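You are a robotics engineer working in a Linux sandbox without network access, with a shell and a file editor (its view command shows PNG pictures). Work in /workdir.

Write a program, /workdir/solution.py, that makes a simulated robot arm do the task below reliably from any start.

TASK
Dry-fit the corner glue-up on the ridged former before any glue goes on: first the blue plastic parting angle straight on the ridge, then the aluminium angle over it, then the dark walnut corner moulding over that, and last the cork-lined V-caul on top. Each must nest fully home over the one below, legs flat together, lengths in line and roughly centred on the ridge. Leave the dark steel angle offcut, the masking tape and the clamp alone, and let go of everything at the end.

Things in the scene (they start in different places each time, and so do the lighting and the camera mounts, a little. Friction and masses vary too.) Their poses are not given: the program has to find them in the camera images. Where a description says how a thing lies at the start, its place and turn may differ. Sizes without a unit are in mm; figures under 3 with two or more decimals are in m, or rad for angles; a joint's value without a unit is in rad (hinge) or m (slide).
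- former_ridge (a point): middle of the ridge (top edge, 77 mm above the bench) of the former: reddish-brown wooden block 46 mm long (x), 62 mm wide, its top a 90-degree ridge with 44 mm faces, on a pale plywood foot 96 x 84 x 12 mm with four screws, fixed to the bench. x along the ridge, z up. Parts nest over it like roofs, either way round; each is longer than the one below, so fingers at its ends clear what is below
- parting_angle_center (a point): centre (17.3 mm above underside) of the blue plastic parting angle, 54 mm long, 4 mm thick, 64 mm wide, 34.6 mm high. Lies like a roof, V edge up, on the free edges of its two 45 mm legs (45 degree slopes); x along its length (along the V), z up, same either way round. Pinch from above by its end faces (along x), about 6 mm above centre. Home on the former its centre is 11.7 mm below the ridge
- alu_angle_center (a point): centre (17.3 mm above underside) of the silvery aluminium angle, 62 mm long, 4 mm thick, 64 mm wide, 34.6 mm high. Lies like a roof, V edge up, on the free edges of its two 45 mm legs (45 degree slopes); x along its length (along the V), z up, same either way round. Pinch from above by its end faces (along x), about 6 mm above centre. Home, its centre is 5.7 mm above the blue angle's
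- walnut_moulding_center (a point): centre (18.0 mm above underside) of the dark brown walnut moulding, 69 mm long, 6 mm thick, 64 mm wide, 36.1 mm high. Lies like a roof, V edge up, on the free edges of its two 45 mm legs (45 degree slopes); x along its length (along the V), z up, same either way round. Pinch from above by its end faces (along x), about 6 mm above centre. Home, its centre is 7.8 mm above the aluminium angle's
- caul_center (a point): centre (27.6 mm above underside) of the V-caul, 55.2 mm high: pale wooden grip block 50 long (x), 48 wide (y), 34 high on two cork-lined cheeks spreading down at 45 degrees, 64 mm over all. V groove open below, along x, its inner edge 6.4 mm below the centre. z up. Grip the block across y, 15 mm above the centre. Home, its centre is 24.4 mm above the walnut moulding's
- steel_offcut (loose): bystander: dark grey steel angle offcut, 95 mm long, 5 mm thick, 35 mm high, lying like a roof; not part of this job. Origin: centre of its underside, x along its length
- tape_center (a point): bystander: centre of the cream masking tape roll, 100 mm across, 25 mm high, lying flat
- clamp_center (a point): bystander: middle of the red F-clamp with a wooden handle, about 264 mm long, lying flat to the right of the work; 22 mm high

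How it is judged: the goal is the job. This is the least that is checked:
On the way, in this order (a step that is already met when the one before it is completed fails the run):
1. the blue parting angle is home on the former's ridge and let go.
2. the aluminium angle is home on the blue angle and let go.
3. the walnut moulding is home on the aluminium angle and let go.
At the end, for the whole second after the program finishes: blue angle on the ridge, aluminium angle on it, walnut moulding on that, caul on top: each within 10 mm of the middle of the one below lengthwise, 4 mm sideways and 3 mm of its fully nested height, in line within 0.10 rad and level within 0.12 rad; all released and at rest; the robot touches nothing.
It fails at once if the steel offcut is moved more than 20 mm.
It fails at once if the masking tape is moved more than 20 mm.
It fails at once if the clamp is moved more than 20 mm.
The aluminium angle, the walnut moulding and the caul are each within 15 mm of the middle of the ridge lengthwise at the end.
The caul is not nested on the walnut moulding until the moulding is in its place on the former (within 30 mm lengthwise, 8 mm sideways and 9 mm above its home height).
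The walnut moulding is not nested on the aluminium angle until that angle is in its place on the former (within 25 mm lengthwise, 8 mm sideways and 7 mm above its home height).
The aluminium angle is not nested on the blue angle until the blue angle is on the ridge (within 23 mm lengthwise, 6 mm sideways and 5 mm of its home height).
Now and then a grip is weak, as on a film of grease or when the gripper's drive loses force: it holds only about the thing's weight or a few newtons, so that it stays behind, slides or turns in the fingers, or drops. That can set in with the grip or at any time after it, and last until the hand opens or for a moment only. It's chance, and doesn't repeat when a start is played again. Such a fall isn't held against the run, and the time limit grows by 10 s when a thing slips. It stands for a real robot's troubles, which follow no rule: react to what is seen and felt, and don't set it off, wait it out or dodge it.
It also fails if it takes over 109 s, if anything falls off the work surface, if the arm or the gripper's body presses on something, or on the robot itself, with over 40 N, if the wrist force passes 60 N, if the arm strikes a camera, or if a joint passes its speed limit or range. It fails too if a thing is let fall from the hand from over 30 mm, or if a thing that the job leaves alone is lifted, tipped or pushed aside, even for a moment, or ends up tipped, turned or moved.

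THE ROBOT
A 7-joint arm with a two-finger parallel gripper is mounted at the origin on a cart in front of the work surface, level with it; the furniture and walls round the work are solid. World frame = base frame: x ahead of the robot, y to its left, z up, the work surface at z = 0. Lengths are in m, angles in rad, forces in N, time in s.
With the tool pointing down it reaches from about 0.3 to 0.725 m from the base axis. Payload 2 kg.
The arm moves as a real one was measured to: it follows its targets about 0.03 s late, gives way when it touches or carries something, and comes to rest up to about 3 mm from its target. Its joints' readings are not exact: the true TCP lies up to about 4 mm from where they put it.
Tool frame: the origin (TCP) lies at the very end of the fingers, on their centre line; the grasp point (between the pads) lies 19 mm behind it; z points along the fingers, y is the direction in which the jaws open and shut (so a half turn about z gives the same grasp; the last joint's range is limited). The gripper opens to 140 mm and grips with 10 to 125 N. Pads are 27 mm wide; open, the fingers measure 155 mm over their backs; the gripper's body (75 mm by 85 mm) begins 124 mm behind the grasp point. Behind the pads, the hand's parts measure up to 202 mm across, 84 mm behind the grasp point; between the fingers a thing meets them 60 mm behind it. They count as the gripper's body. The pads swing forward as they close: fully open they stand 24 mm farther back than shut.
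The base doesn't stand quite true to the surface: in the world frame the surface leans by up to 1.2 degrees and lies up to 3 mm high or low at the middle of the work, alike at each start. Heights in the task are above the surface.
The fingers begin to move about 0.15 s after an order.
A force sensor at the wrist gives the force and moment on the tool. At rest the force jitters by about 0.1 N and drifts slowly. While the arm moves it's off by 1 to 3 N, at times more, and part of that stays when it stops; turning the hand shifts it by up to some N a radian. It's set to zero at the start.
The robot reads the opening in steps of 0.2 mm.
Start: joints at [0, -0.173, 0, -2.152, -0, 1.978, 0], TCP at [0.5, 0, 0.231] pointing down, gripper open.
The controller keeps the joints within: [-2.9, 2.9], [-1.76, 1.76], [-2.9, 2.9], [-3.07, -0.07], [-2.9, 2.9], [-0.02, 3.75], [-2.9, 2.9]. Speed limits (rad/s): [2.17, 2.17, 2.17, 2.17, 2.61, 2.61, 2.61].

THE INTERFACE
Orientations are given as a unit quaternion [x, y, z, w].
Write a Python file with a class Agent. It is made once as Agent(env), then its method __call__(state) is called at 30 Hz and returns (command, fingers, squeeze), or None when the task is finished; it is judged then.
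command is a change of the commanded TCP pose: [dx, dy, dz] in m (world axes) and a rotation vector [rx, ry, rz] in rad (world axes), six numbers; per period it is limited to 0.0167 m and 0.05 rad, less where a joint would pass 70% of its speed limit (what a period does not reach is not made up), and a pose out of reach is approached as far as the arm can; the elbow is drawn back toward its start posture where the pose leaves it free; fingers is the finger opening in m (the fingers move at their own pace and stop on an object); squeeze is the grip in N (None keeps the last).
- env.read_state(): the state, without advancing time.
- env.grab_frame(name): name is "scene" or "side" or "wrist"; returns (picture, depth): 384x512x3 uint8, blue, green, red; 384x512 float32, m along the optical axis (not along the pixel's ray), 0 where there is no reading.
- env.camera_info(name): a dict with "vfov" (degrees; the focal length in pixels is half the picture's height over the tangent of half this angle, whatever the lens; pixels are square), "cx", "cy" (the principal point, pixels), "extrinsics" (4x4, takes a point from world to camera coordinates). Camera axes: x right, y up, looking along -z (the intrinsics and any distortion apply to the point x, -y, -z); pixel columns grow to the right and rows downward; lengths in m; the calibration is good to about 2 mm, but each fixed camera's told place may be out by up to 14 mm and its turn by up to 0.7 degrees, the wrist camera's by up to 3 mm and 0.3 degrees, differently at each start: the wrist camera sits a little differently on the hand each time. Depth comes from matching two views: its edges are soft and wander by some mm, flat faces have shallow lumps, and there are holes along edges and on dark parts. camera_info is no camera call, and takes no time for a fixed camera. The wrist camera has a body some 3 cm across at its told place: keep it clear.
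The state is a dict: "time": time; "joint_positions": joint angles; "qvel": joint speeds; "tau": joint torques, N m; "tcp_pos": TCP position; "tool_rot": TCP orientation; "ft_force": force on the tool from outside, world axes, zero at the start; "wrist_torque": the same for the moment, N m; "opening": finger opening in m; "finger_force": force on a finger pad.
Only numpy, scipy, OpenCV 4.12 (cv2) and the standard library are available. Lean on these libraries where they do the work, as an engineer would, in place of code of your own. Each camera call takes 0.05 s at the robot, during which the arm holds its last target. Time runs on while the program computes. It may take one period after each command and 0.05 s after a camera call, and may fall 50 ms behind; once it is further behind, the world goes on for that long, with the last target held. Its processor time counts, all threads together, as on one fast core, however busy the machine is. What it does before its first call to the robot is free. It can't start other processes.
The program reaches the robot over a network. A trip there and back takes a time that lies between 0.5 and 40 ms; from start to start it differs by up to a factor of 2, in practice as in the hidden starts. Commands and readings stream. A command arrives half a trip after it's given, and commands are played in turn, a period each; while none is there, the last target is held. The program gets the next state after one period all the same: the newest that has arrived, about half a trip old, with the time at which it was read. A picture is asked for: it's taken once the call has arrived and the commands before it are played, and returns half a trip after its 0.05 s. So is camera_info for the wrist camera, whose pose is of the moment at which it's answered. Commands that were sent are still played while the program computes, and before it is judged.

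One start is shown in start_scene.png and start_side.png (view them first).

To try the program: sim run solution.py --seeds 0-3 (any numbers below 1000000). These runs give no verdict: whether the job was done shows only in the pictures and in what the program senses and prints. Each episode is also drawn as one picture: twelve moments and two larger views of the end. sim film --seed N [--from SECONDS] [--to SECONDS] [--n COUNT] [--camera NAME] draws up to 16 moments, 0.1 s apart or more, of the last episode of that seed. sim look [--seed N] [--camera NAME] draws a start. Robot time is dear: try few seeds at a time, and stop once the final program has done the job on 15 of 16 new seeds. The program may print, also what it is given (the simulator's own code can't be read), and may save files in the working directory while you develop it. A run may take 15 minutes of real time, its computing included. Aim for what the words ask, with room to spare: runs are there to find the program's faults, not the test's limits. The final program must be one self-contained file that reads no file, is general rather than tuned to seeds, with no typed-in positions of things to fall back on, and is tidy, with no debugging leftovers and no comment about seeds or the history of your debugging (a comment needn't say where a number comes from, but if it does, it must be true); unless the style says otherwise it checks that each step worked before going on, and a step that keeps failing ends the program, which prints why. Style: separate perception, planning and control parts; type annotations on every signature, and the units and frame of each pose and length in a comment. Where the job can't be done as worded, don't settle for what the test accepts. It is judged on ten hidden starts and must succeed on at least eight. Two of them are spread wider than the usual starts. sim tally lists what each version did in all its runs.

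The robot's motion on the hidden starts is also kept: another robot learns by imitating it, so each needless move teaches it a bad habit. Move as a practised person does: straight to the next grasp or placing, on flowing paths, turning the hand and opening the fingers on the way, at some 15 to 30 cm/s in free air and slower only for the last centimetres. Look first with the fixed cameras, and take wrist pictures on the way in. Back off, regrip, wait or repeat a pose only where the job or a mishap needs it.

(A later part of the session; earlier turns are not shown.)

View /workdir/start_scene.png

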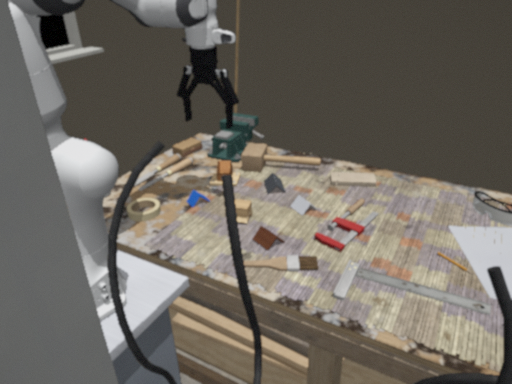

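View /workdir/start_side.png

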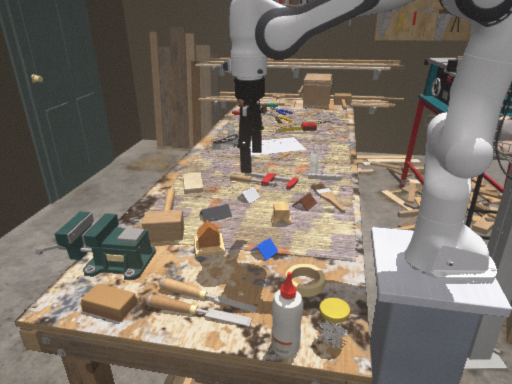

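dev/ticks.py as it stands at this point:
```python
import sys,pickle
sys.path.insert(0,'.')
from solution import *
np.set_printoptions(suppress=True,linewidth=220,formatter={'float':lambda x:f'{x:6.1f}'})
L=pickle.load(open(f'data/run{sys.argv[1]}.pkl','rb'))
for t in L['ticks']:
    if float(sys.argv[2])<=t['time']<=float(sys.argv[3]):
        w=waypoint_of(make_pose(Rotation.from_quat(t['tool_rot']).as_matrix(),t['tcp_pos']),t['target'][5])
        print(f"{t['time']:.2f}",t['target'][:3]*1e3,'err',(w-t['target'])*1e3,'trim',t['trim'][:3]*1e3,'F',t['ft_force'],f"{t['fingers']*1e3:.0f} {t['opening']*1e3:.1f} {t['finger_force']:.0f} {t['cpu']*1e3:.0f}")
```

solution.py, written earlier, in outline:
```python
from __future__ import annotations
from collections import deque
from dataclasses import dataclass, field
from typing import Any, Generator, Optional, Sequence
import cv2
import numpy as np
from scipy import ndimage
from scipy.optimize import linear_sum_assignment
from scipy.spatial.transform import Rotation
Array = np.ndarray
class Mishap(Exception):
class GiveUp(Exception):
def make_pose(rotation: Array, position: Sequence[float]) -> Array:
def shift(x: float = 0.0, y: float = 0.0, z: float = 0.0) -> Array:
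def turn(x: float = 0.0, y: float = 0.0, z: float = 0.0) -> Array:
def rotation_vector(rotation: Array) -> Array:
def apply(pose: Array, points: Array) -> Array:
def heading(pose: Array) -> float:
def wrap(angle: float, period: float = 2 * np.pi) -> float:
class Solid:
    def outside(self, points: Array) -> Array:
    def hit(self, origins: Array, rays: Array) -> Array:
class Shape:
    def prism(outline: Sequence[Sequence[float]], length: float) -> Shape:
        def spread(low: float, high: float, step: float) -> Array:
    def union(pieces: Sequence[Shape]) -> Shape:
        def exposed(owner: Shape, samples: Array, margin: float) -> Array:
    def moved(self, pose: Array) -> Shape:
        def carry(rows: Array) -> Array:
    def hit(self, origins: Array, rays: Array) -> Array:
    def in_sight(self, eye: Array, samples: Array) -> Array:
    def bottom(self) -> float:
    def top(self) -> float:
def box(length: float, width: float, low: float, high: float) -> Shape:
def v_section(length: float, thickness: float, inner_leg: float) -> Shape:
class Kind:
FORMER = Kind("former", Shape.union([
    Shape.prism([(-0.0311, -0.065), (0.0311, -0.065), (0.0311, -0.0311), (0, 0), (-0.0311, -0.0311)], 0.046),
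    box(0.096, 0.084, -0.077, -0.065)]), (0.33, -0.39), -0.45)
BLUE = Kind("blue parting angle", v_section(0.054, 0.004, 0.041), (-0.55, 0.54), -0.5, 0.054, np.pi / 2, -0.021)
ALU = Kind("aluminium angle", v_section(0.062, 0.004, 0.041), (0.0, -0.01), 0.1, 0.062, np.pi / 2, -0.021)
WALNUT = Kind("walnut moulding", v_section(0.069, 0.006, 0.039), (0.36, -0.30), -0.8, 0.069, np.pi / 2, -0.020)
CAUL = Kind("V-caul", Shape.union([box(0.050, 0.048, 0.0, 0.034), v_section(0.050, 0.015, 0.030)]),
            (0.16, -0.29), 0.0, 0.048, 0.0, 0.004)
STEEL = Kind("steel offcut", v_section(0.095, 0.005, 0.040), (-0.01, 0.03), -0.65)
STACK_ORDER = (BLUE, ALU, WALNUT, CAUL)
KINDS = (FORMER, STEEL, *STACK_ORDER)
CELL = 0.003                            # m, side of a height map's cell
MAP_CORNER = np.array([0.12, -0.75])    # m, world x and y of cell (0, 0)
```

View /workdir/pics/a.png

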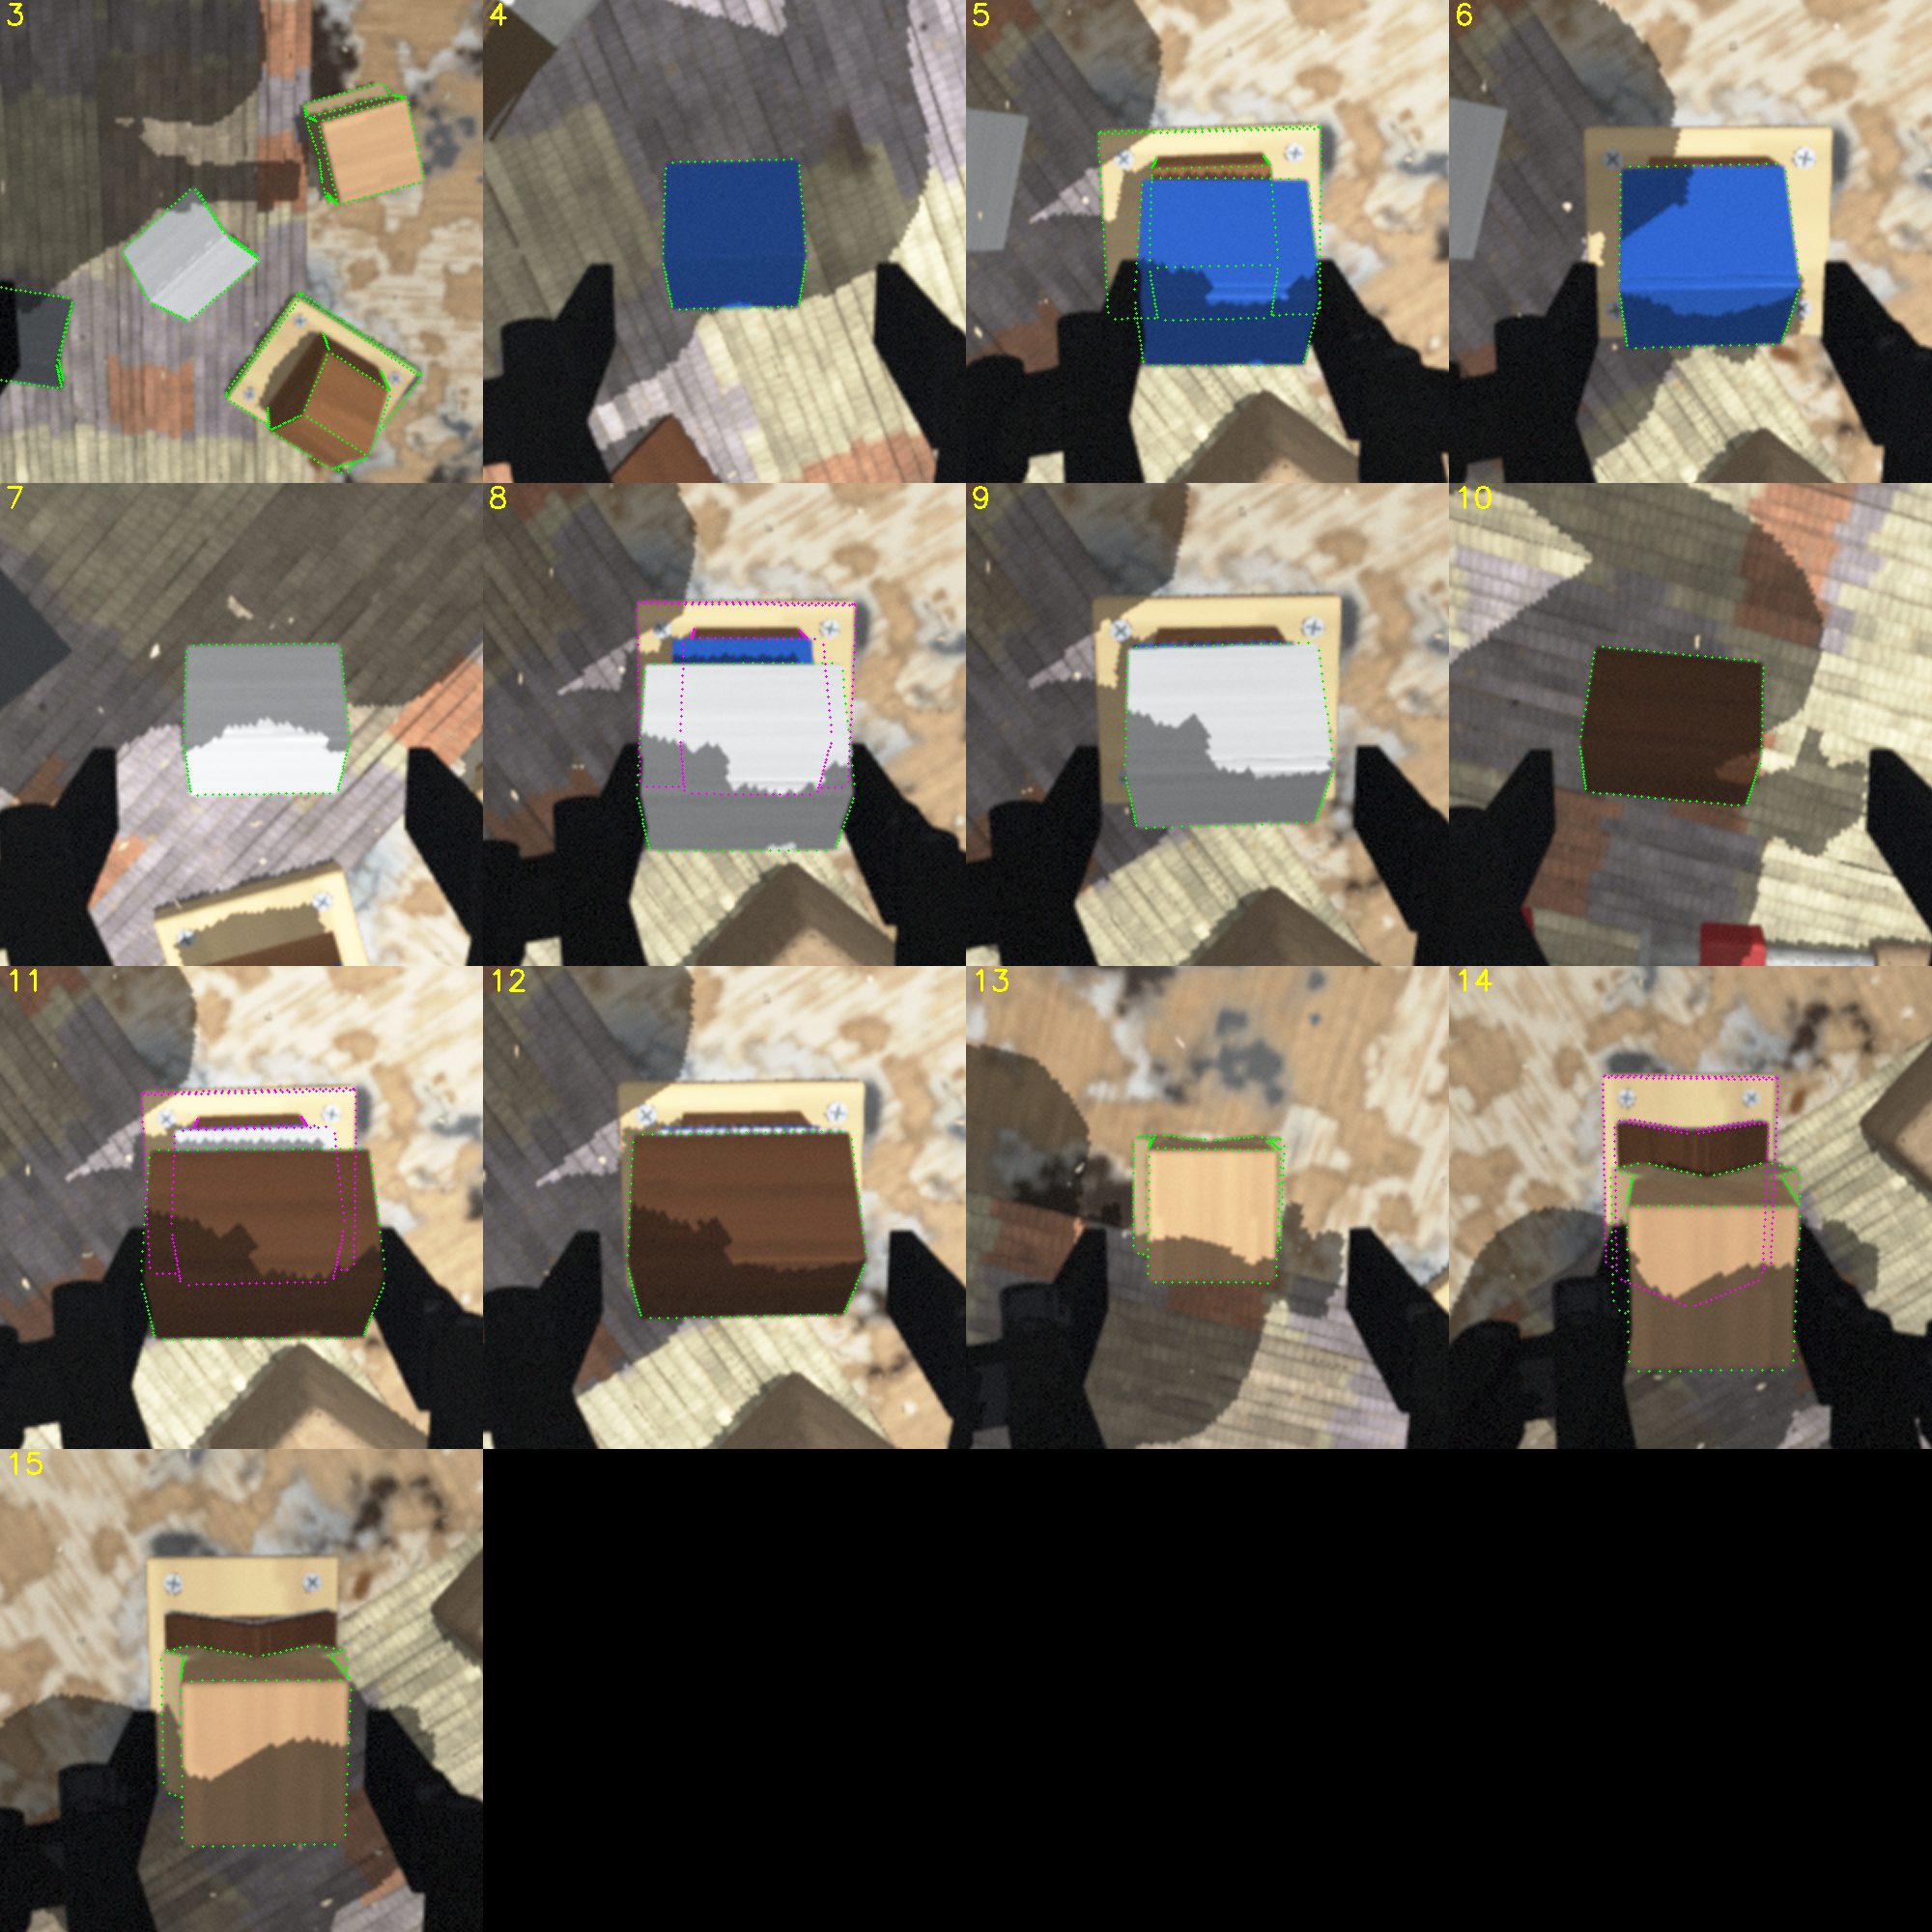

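```bash
cd /workdir; cat > dev/ident.py <<'E'
import sys,pickle
sys.path.insert(0,'.')
from solution import *
from scipy import signal,optimize
np.set_printoptions(suppress=True,linewidth=200,precision=3)
L=pickle.load(open(f'data/run{sys.argv[1]}.pkl','rb'));T=L['ticks']
t=np.array([k['time'] for k in T]);U=np.array([k['target']+k['trim'] for k in T])
X=np.array([waypoint_of(make_pose(Rotation.from_quat(k['tool_rot']).as_matrix(),k['tcp_pos']),k['target'][5]) for k in T])
F=np.array([k['ft_force'] for k in T])
ts=np.r_[t[1:]-1/30,t[-1]]
g=np.arange(0,t[-1],.004); free=np.convolve(np.linalg.norm(F,axis=1)>5.5,np.ones(15),'same')==0
for ax in (0,1,2,5):
    u=np.interp(g,np.c_[ts,ts+1/30-1e-6].ravel(),np.c_[np.r_[U[0,ax],U[:-1,ax]],U[:,ax]].ravel())-U[0,ax]
    def res(p):
        w,z,b,d=p; n,de,_=signal.cont2discrete(([b,1],[1/w**2,2*z/w,1]),.004,'bilinear')
        y=np.interp(t-d,g,signal.lfilter(n[0],de,u))+U[0,ax]; r=(X[:,ax]-y)
        from scipy.ndimage import gaussian_filter1d as G
        return (r-G(r,15))[free]*1e3
    s=optimize.least_squares(res,[14,.3,.02,.02],loss='soft_l1'); print(ax,s.x,res(s.x).std())
ims=[]
for f in L['fits']:
    if f[0]>3 and f[1] not in('stack','former') and f[6]>.9:
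        p=L['pics'][f[0]];v=View(p['im'],p['dp'],p['info']); sh=Shape([Solid(*x) for x in f[8]],None,f[7])
        r,c=np.mgrid[120:300,170:350]; rays=np.c_[(np.c_[c.ravel(),r.ravel()]-v.centre)/v.focal,np.ones(r.size)]
        M=np.linalg.inv(f[3])@v.pose; d=sh.hit(M[:3,3],rays@M[:3,:3].T).reshape(r.shape)
        e=v.depth[r,c]-d; im=cv2.applyColorMap(np.clip(np.nan_to_num(e,neginf=0)/.004*128+128,0,255).astype(np.uint8),cv2.COLORMAP_JET); im[~np.isfinite(d)|(v.depth[r,c]==0)]=0; ims.append(im)
cv2.imwrite('pics/a.png',cv2.resize(np.vstack([np.hstack(ims[:6]),np.hstack(ims[6:12])]),None,fx=1.8,fy=1.8))
E
python3 dev/ident.py 0; python3 dev/ticks.py 0 20.2 21.2
```

View /workdir/pics/a.png

```text
0 [19.588  0.331 -0.037 -0.037] 1.0462028677175927
1 [15.888  0.24  -0.001 -0.012] 0.6820090543159223
2 [15.898  0.254  0.007  0.002] 0.5706076133429407
5 [31.263  0.648  0.017 -0.007] 1.2596947974208559
20.20 [ 634.1   44.7  141.9] err [  -0.5    0.6    1.7   -5.3    5.7   11.3] trim [  -1.8    1.6    1.4] F [   1.8   -1.4   -1.0] 36 46.4 43 0
20.23 [ 634.2   44.6  141.9] err [   0.2    0.8    0.8   -4.8    6.4    8.4] trim [  -2.0    1.5    1.3] F [   1.9   -1.1   -2.0] 36 46.4 43 0
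20.27 [ 634.2   44.6  141.9] err [  -0.1    1.0   -0.2   -4.5    7.7    7.3] trim [  -2.1    1.4    1.3] F [   1.1   -0.9   -2.7] 36 46.4 43 0
20.30 [ 634.0   44.7  141.8] err [  -0.5    1.0   -0.8   -3.3    8.7    7.1] trim [  -2.0    1.3    1.4] F [   0.2   -0.4   -2.6] 36 46.4 43 19
20.39 [ 632.6   45.1  140.9] err [   0.2    0.6    0.1    2.8    6.6    6.2] trim [  -1.9    1.1    1.5] F [   0.2   -0.8   -2.1] 36 46.4 43 0
20.43 [ 630.4   45.8  138.8] err [   2.3    0.0    2.6   11.7    4.9    4.4] trim [  -1.8    0.9    1.6] F [   0.9   -1.5   -1.7] 36 46.4 43 0
20.46 [ 628.9   46.2  135.3] err [   3.2   -0.3    6.2   16.8    3.9    2.7] trim [  -1.7    0.8    1.6] F [   1.4   -1.8   -0.7] 36 46.4 43 1
20.49 [ 628.5   46.4  130.7] err [   2.2   -0.5   10.1   13.5    4.1    2.3] trim [  -1.6    0.7    1.6] F [   0.8   -2.2    0.3] 36 46.4 43 0
20.52 [ 628.5   46.4  125.4] err [   0.2   -0.3   13.2    6.9    4.8    2.5] trim [  -1.4    0.7    1.6] F [  -0.0   -2.4    1.2] 36 46.4 43 0
20.56 [ 628.5   46.4  120.1] err [  -1.7    0.7   14.8    2.3    5.3    2.6] trim [  -1.1    0.5    1.6] F [   0.1   -0.4    0.4] 36 46.4 43 0
20.59 [ 628.5   46.4  114.9] err [  -3.1    2.3   14.8    0.8    5.2    2.4] trim [  -0.6    0.2    1.6] F [  -0.2    0.4   -0.3] 36 46.4 43 0
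20.62 [ 628.5   46.4  110.4] err [  -3.8    3.6   13.1    1.1    4.3    2.2] trim [  -0.1   -0.4    1.6] F [  -0.9    0.7   -1.5] 36 46.4 43 0
20.66 [ 628.5   46.4  106.9] err [  -3.7    4.0    9.7    1.5    3.1    1.9] trim [   0.5   -1.0    1.6] F [  -0.8    0.8   -2.6] 36 46.4 43 1
20.69 [ 628.5   46.4  104.7] err [  -2.8    3.3    5.3    1.5    1.7    1.0] trim [   0.9   -1.4    1.7] F [  -0.0    0.8   -3.9] 36 46.4 43 0
20.73 [ 628.5   46.4  103.6] err [  -0.0    1.1    1.5   -0.6   -3.5    0.2] trim [   0.9   -1.6    1.8] F [   0.9   -0.7   -2.2] 36 46.4 43 0
20.76 [ 628.5   46.4  103.6] err [   2.9   -1.0   -1.1   -1.3   -8.5   -2.1] trim [   0.9   -1.6    1.8] F [ -17.3    8.7   40.0] 74 46.4 48 0
20.79 [ 628.5   46.4  103.6] err [   1.7   -0.4   -0.4    2.0   -3.5   -3.2] trim [   0.9   -1.6    1.8] F [  -0.5   -0.4   -1.5] 74 46.4 43 0
20.82 [ 628.5   46.4  103.6] err [   1.6   -0.9    0.8    1.5   -2.6   -2.1] trim [   0.9   -1.6    1.8] F [  -1.3   -1.4   -1.2] 74 46.4 43 0
20.86 [ 628.5   46.4  103.6] err [   1.8   -1.0    1.6    1.4   -3.2   -2.2] trim [   0.9   -1.6    1.8] F [   0.3   -1.4   -0.8] 74 46.4 43 0
20.89 [ 628.5   46.4  103.6] err [   1.9   -1.0    1.9    1.3   -3.6   -2.1] trim [   0.9   -1.6    1.8] F [  -0.3   -0.9   -1.2] 74 46.4 43 0
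20.93 [ 628.5   46.4  103.6] err [   1.8   -1.0    1.7    1.3   -3.4   -2.1] trim [   0.9   -1.6    1.8] F [  -0.5   -0.7   -2.0] 74 48.6 3 0
20.96 [ 628.5   46.4  103.6] err [   1.6   -1.1    1.5    1.2   -2.9   -2.0] trim [   0.9   -1.6    1.8] F [  -0.1   -0.9   -0.2] 74 56.4 0 0
20.99 [ 628.5   46.4  103.7] err [   1.6   -1.1    1.4    1.2   -2.9   -2.0] trim [   0.9   -1.6    1.8] F [  -0.2   -0.7   -0.1] 74 64.6 0 17
21.08 [ 628.5   46.4  104.3] err [   1.6   -1.1    0.9    1.2   -3.0   -2.0] trim [   0.7   -1.4    1.6] F [   0.1   -0.7   -0.1] 74 73.9 0 0
21.12 [ 628.5   46.4  105.8] err [   1.6   -1.1   -0.6    1.2   -3.0   -2.0] trim [   0.4   -1.3    1.4] F [  -0.0   -0.6   -0.3] 74 74.1 0 0
21.15 [ 628.5   46.4  108.6] err [   1.6   -1.1   -3.3    1.1   -3.2   -1.9] trim [   0.2   -1.1    1.4] F [   0.2   -0.6   -0.6] 74 74.1 0 0
21.18 [ 628.5   46.4  112.8] err [   1.9   -1.0   -6.9    1.0   -4.1   -1.7] trim [  -0.1   -1.0    1.3] F [   0.1   -0.7   -1.3] 74 74.1 0 0
```

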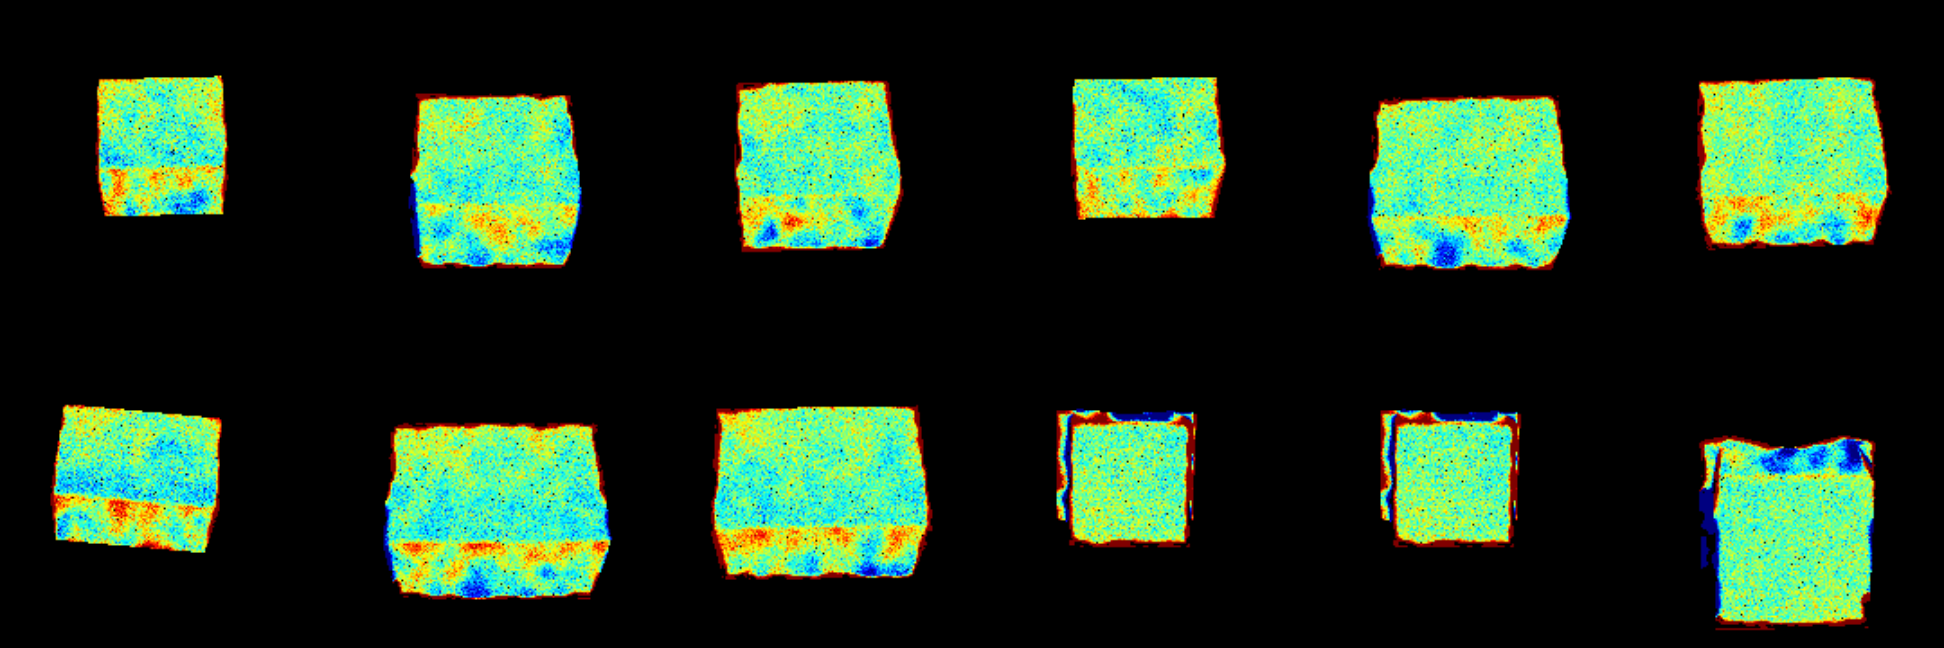

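```bash
cd /workdir; cat > dev/reg.py <<'E'
import sys,pickle
sys.path.insert(0,'.')
from solution import *
np.set_printoptions(suppress=True,linewidth=200,precision=3)
L=pickle.load(open('data/run0.pkl','rb'))
K={k.name:k for k in KINDS}
class DF(Fitter):
    def _edge_terms(s,e,p,sl,sp):
        P,D,g=Fitter._edge_terms(s,e,p,sl,sp); k=abs(D@p[:3,0])>.9
        return P[k],D[k],g[k]
for f in L['fits']:
    if f[0]>3 and f[1] not in('stack','former') and f[6]>.9:
        p=L['pics'][f[0]];v=View(p['im'],p['dp'],p['info']); sh=K[f[1]].shape
        g=DF(v).refine(sh,f[3],.3).pose
        eye=apply(np.linalg.inv(g),v.pose[:3,3]); t=eye-sh.edges[:,:3]; e=sh.in_sight(eye,sh.edges[(t*sh.edges[:,3:6]).sum(1)*(t*sh.edges[:,6:9]).sum(1)<0])
        P,D,gap=Fitter(v)._edge_terms(e,g,.02,3.); d=(D@v.pose[:3,:3]); q=v.project(P)[0]; q-=q.mean(0); z=v.project(P)[1]
        px=gap/z*v.focal
        o=[np.median((px*np.sign(d[:,a]))[(abs(d[:,a])>.9)&(q[:,a]*s>15)]) for a in(0,1) for s in(-1,1)]
        print(f[0],f[1][:5],'L R T B',np.array(o),'tilt',rotation_vector(g[:3,:3]@turn(z=-heading(g))[:3,:3])[:2],rotation_vector(f[3][:3,:3]@turn(z=-heading(f[3]))[:3,:3])[:2])
sc=Scene()
for s in range(14):
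    d=pickle.load(open(f'data/s{s}.pkl','rb')); V={c:View(*d[c]) for c in('wrist','side','scene')}
    sc.poses={}; sc.survey(KINDS,V['wrist'],[V['side'],V['scene']],.11)
    for k,p in sc.poses.items():
        f=Fitter(V['wrist']).refine(k.shape,p,.3); g=f.pose
        if f.seen>.75: print(s,k.name[:5],g[:2,3],'z %.1f'%((g[2,3]+k.shape.bottom)*1e3),rotation_vector(g[:3,:3]@turn(z=-heading(g))[:3,:3])[:2],round(f.faces,2),round(f.edges,2))
E
python3 dev/reg.py 2>&1 | grep -v -i warn
```

```text
4 blue  L R T B [ 0.35  -0.333  0.765 -0.096] tilt [0.003 0.012] [0.007 0.027]
5 blue  L R T B [ 0.553 -0.385  0.575 -0.398] tilt [-0.043 -0.077] [-0.036 -0.069]
6 blue  L R T B [ 0.449 -0.517  0.744 -0.089] tilt [0.006 0.051] [0.01  0.059]
7 alumi L R T B [-0.015  0.034  0.403  0.487] tilt [-0.002  0.004] [0.001 0.003]
8 alumi L R T B [ 0.102 -0.213  0.06  -0.398] tilt [ 0.004 -0.014] [ 0.007 -0.008]
9 alumi L R T B [ 0.15  -0.169  0.53   0.005] tilt [-0.016  0.009] [-0.015  0.014]
10 walnu L R T B [ 0.304 -0.303  1.03  -0.047] tilt [-0.001  0.009] [0.023 0.009]
11 walnu L R T B [ 0.439 -0.323  0.927 -0.718] tilt [-0.037 -0.041] [-0.021 -0.019]
12 walnu L R T B [ 0.436 -0.409  1.215 -0.312] tilt [-0.007  0.005] [0.003 0.026]
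13 V-cau L R T B [-0.455 -0.993  0.15  -0.031] tilt [-0.092 -0.013] [-0.096  0.003]
13 V-cau L R T B [ 0.447 -1.191  0.511 -0.034] tilt [-0.098 -0.002] [-0.097  0.002]
14 V-cau L R T B [-0.744 -2.213  0.108 -1.752] tilt [ 0.042 -0.012] [ 0.026 -0.015]
15 V-cau L R T B [ 0.246 -0.673  0.311 -0.455] tilt [-0.027  0.015] [-0.014  0.018]
0 forme [0.634 0.048] z -2.4 [ 0.011 -0.074] 0.81 0.7
0 alumi [ 0.55  -0.038] z -2.8 [0.015 0.01 ] 1.0 1.0
0 V-cau [0.478 0.065] z -6.0 [-0.057 -0.023] 0.99 0.91
1 forme [0.464 0.043] z -3.3 [-0.001  0.002] 0.99 0.98
1 steel [0.612 0.043] z -4.8 [-0.07  -0.027] 1.0 0.87
1 walnu [ 0.47 -0.14] z -2.6 [-0.003 -0.007] 0.99 0.98
2 blue  [0.472 0.059] z -5.5 [-0.069 -0.047] 0.98 1.0
2 walnu [ 0.663 -0.143] z -4.1 [-0.     0.017] 0.98 1.0
2 V-cau [0.64  0.054] z -6.2 [-0.073  0.062] 0.99 0.92
3 steel [0.456 0.048] z -1.2 [-0.071  0.015] 0.99 0.91
3 blue  [0.616 0.051] z -2.9 [-0.028 -0.016] 0.99 0.83
4 steel [ 0.492 -0.247] z -2.4 [0.011 0.002] 1.0 0.96
4 blue  [0.468 0.045] z -5.6 [-0.079 -0.074] 1.0 1.0
4 alumi [ 0.589 -0.029] z -3.2 [-0.013  0.034] 0.99 0.99
4 V-cau [0.634 0.063] z -6.4 [-0.07  -0.067] 0.97 0.81
5 forme [0.452 0.044] z -3.6 [0.005 0.007] 0.98 0.9
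5 steel [ 0.663 -0.126] z -4.0 [-0.003 -0.003] 0.98 1.0
5 blue  [ 0.417 -0.2  ] z -2.9 [0.047 0.011] 0.98 0.99
5 alumi [ 0.553 -0.201] z -2.8 [0.003 0.015] 0.99 0.95
5 walnu [0.618 0.05 ] z -5.5 [-0.094  0.042] 0.97 1.0
6 steel [ 0.468 -0.166] z 0.2 [0.006 0.023] 1.0 1.0
6 blue  [0.611 0.039] z -1.8 [-0.148  0.048] 0.97 1.0
6 walnu [0.485 0.056] z -3.2 [-0.058  0.092] 1.0 1.0
7 steel [0.638 0.059] z -4.4 [-0.06   0.026] 0.97 0.91
7 blue  [ 0.636 -0.106] z -2.1 [0.007 0.026] 0.99 1.0
7 alumi [0.461 0.063] z -4.0 [-0.044 -0.059] 0.99 0.93
8 forme [ 0.51  -0.132] z -0.3 [-0.058 -0.037] 0.83 0.76
8 blue  [0.48  0.048] z -1.8 [-0.141  0.028] 1.0 0.88
8 alumi [0.617 0.052] z -2.8 [-0.083  0.036] 0.99 0.97
9 blue  [ 0.532 -0.027] z -3.8 [0.011 0.037] 1.0 1.0
9 walnu [0.475 0.067] z -5.8 [-0.048  0.084] 1.0 0.99
9 V-cau [ 0.46  -0.095] z -3.4 [-0.021 -0.012] 0.98 0.94
10 steel [0.615 0.055] z -7.8 [-0.071  0.082] 0.97 1.0
10 alumi [ 0.47  -0.095] z -3.9 [ 0.007 -0.005] 1.0 1.0
10 walnu [ 0.679 -0.094] z -4.4 [-0.008  0.034] 0.99 0.99
10 V-cau [0.47  0.034] z -5.2 [-0.117 -0.008] 0.97 1.0
11 forme [0.46  0.068] z -4.2 [ 0.001 -0.006] 0.98 0.84
11 steel [0.631 0.051] z -5.7 [-0.071  0.012] 0.97 0.85
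11 blue  [ 0.495 -0.203] z -5.1 [0.033 0.018] 0.97 1.0
11 walnu [ 0.575 -0.23 ] z -5.0 [0.003 0.01 ] 0.97 1.0
12 forme [ 0.509 -0.206] z 1.6 [-0.061 -0.008] 0.85 0.71
12 steel [0.462 0.039] z -0.4 [-0.085 -0.002] 1.0 0.99
12 blue  [0.621 0.062] z -2.7 [-0.064 -0.011] 0.98 1.0
12 alumi [ 0.532 -0.086] z 0.5 [0.008 0.012] 1.0 1.0
12 V-cau [ 0.371 -0.232] z 1.4 [0.027 0.08 ] 0.81 0.71
13 forme [0.622 0.032] z -1.9 [ 0.003 -0.001] 0.96 0.68
13 blue  [0.453 0.07 ] z -2.9 [-0.084 -0.038] 1.0 1.0
13 alumi [ 0.529 -0.267] z -0.9 [0.026 0.023] 0.99 1.0
13 walnu [ 0.54  -0.082] z -1.0 [ 0.027 -0.014] 0.99 1.0
13 V-cau [ 0.421 -0.092] z -0.6 [-0.03   0.007] 1.0 0.86
```

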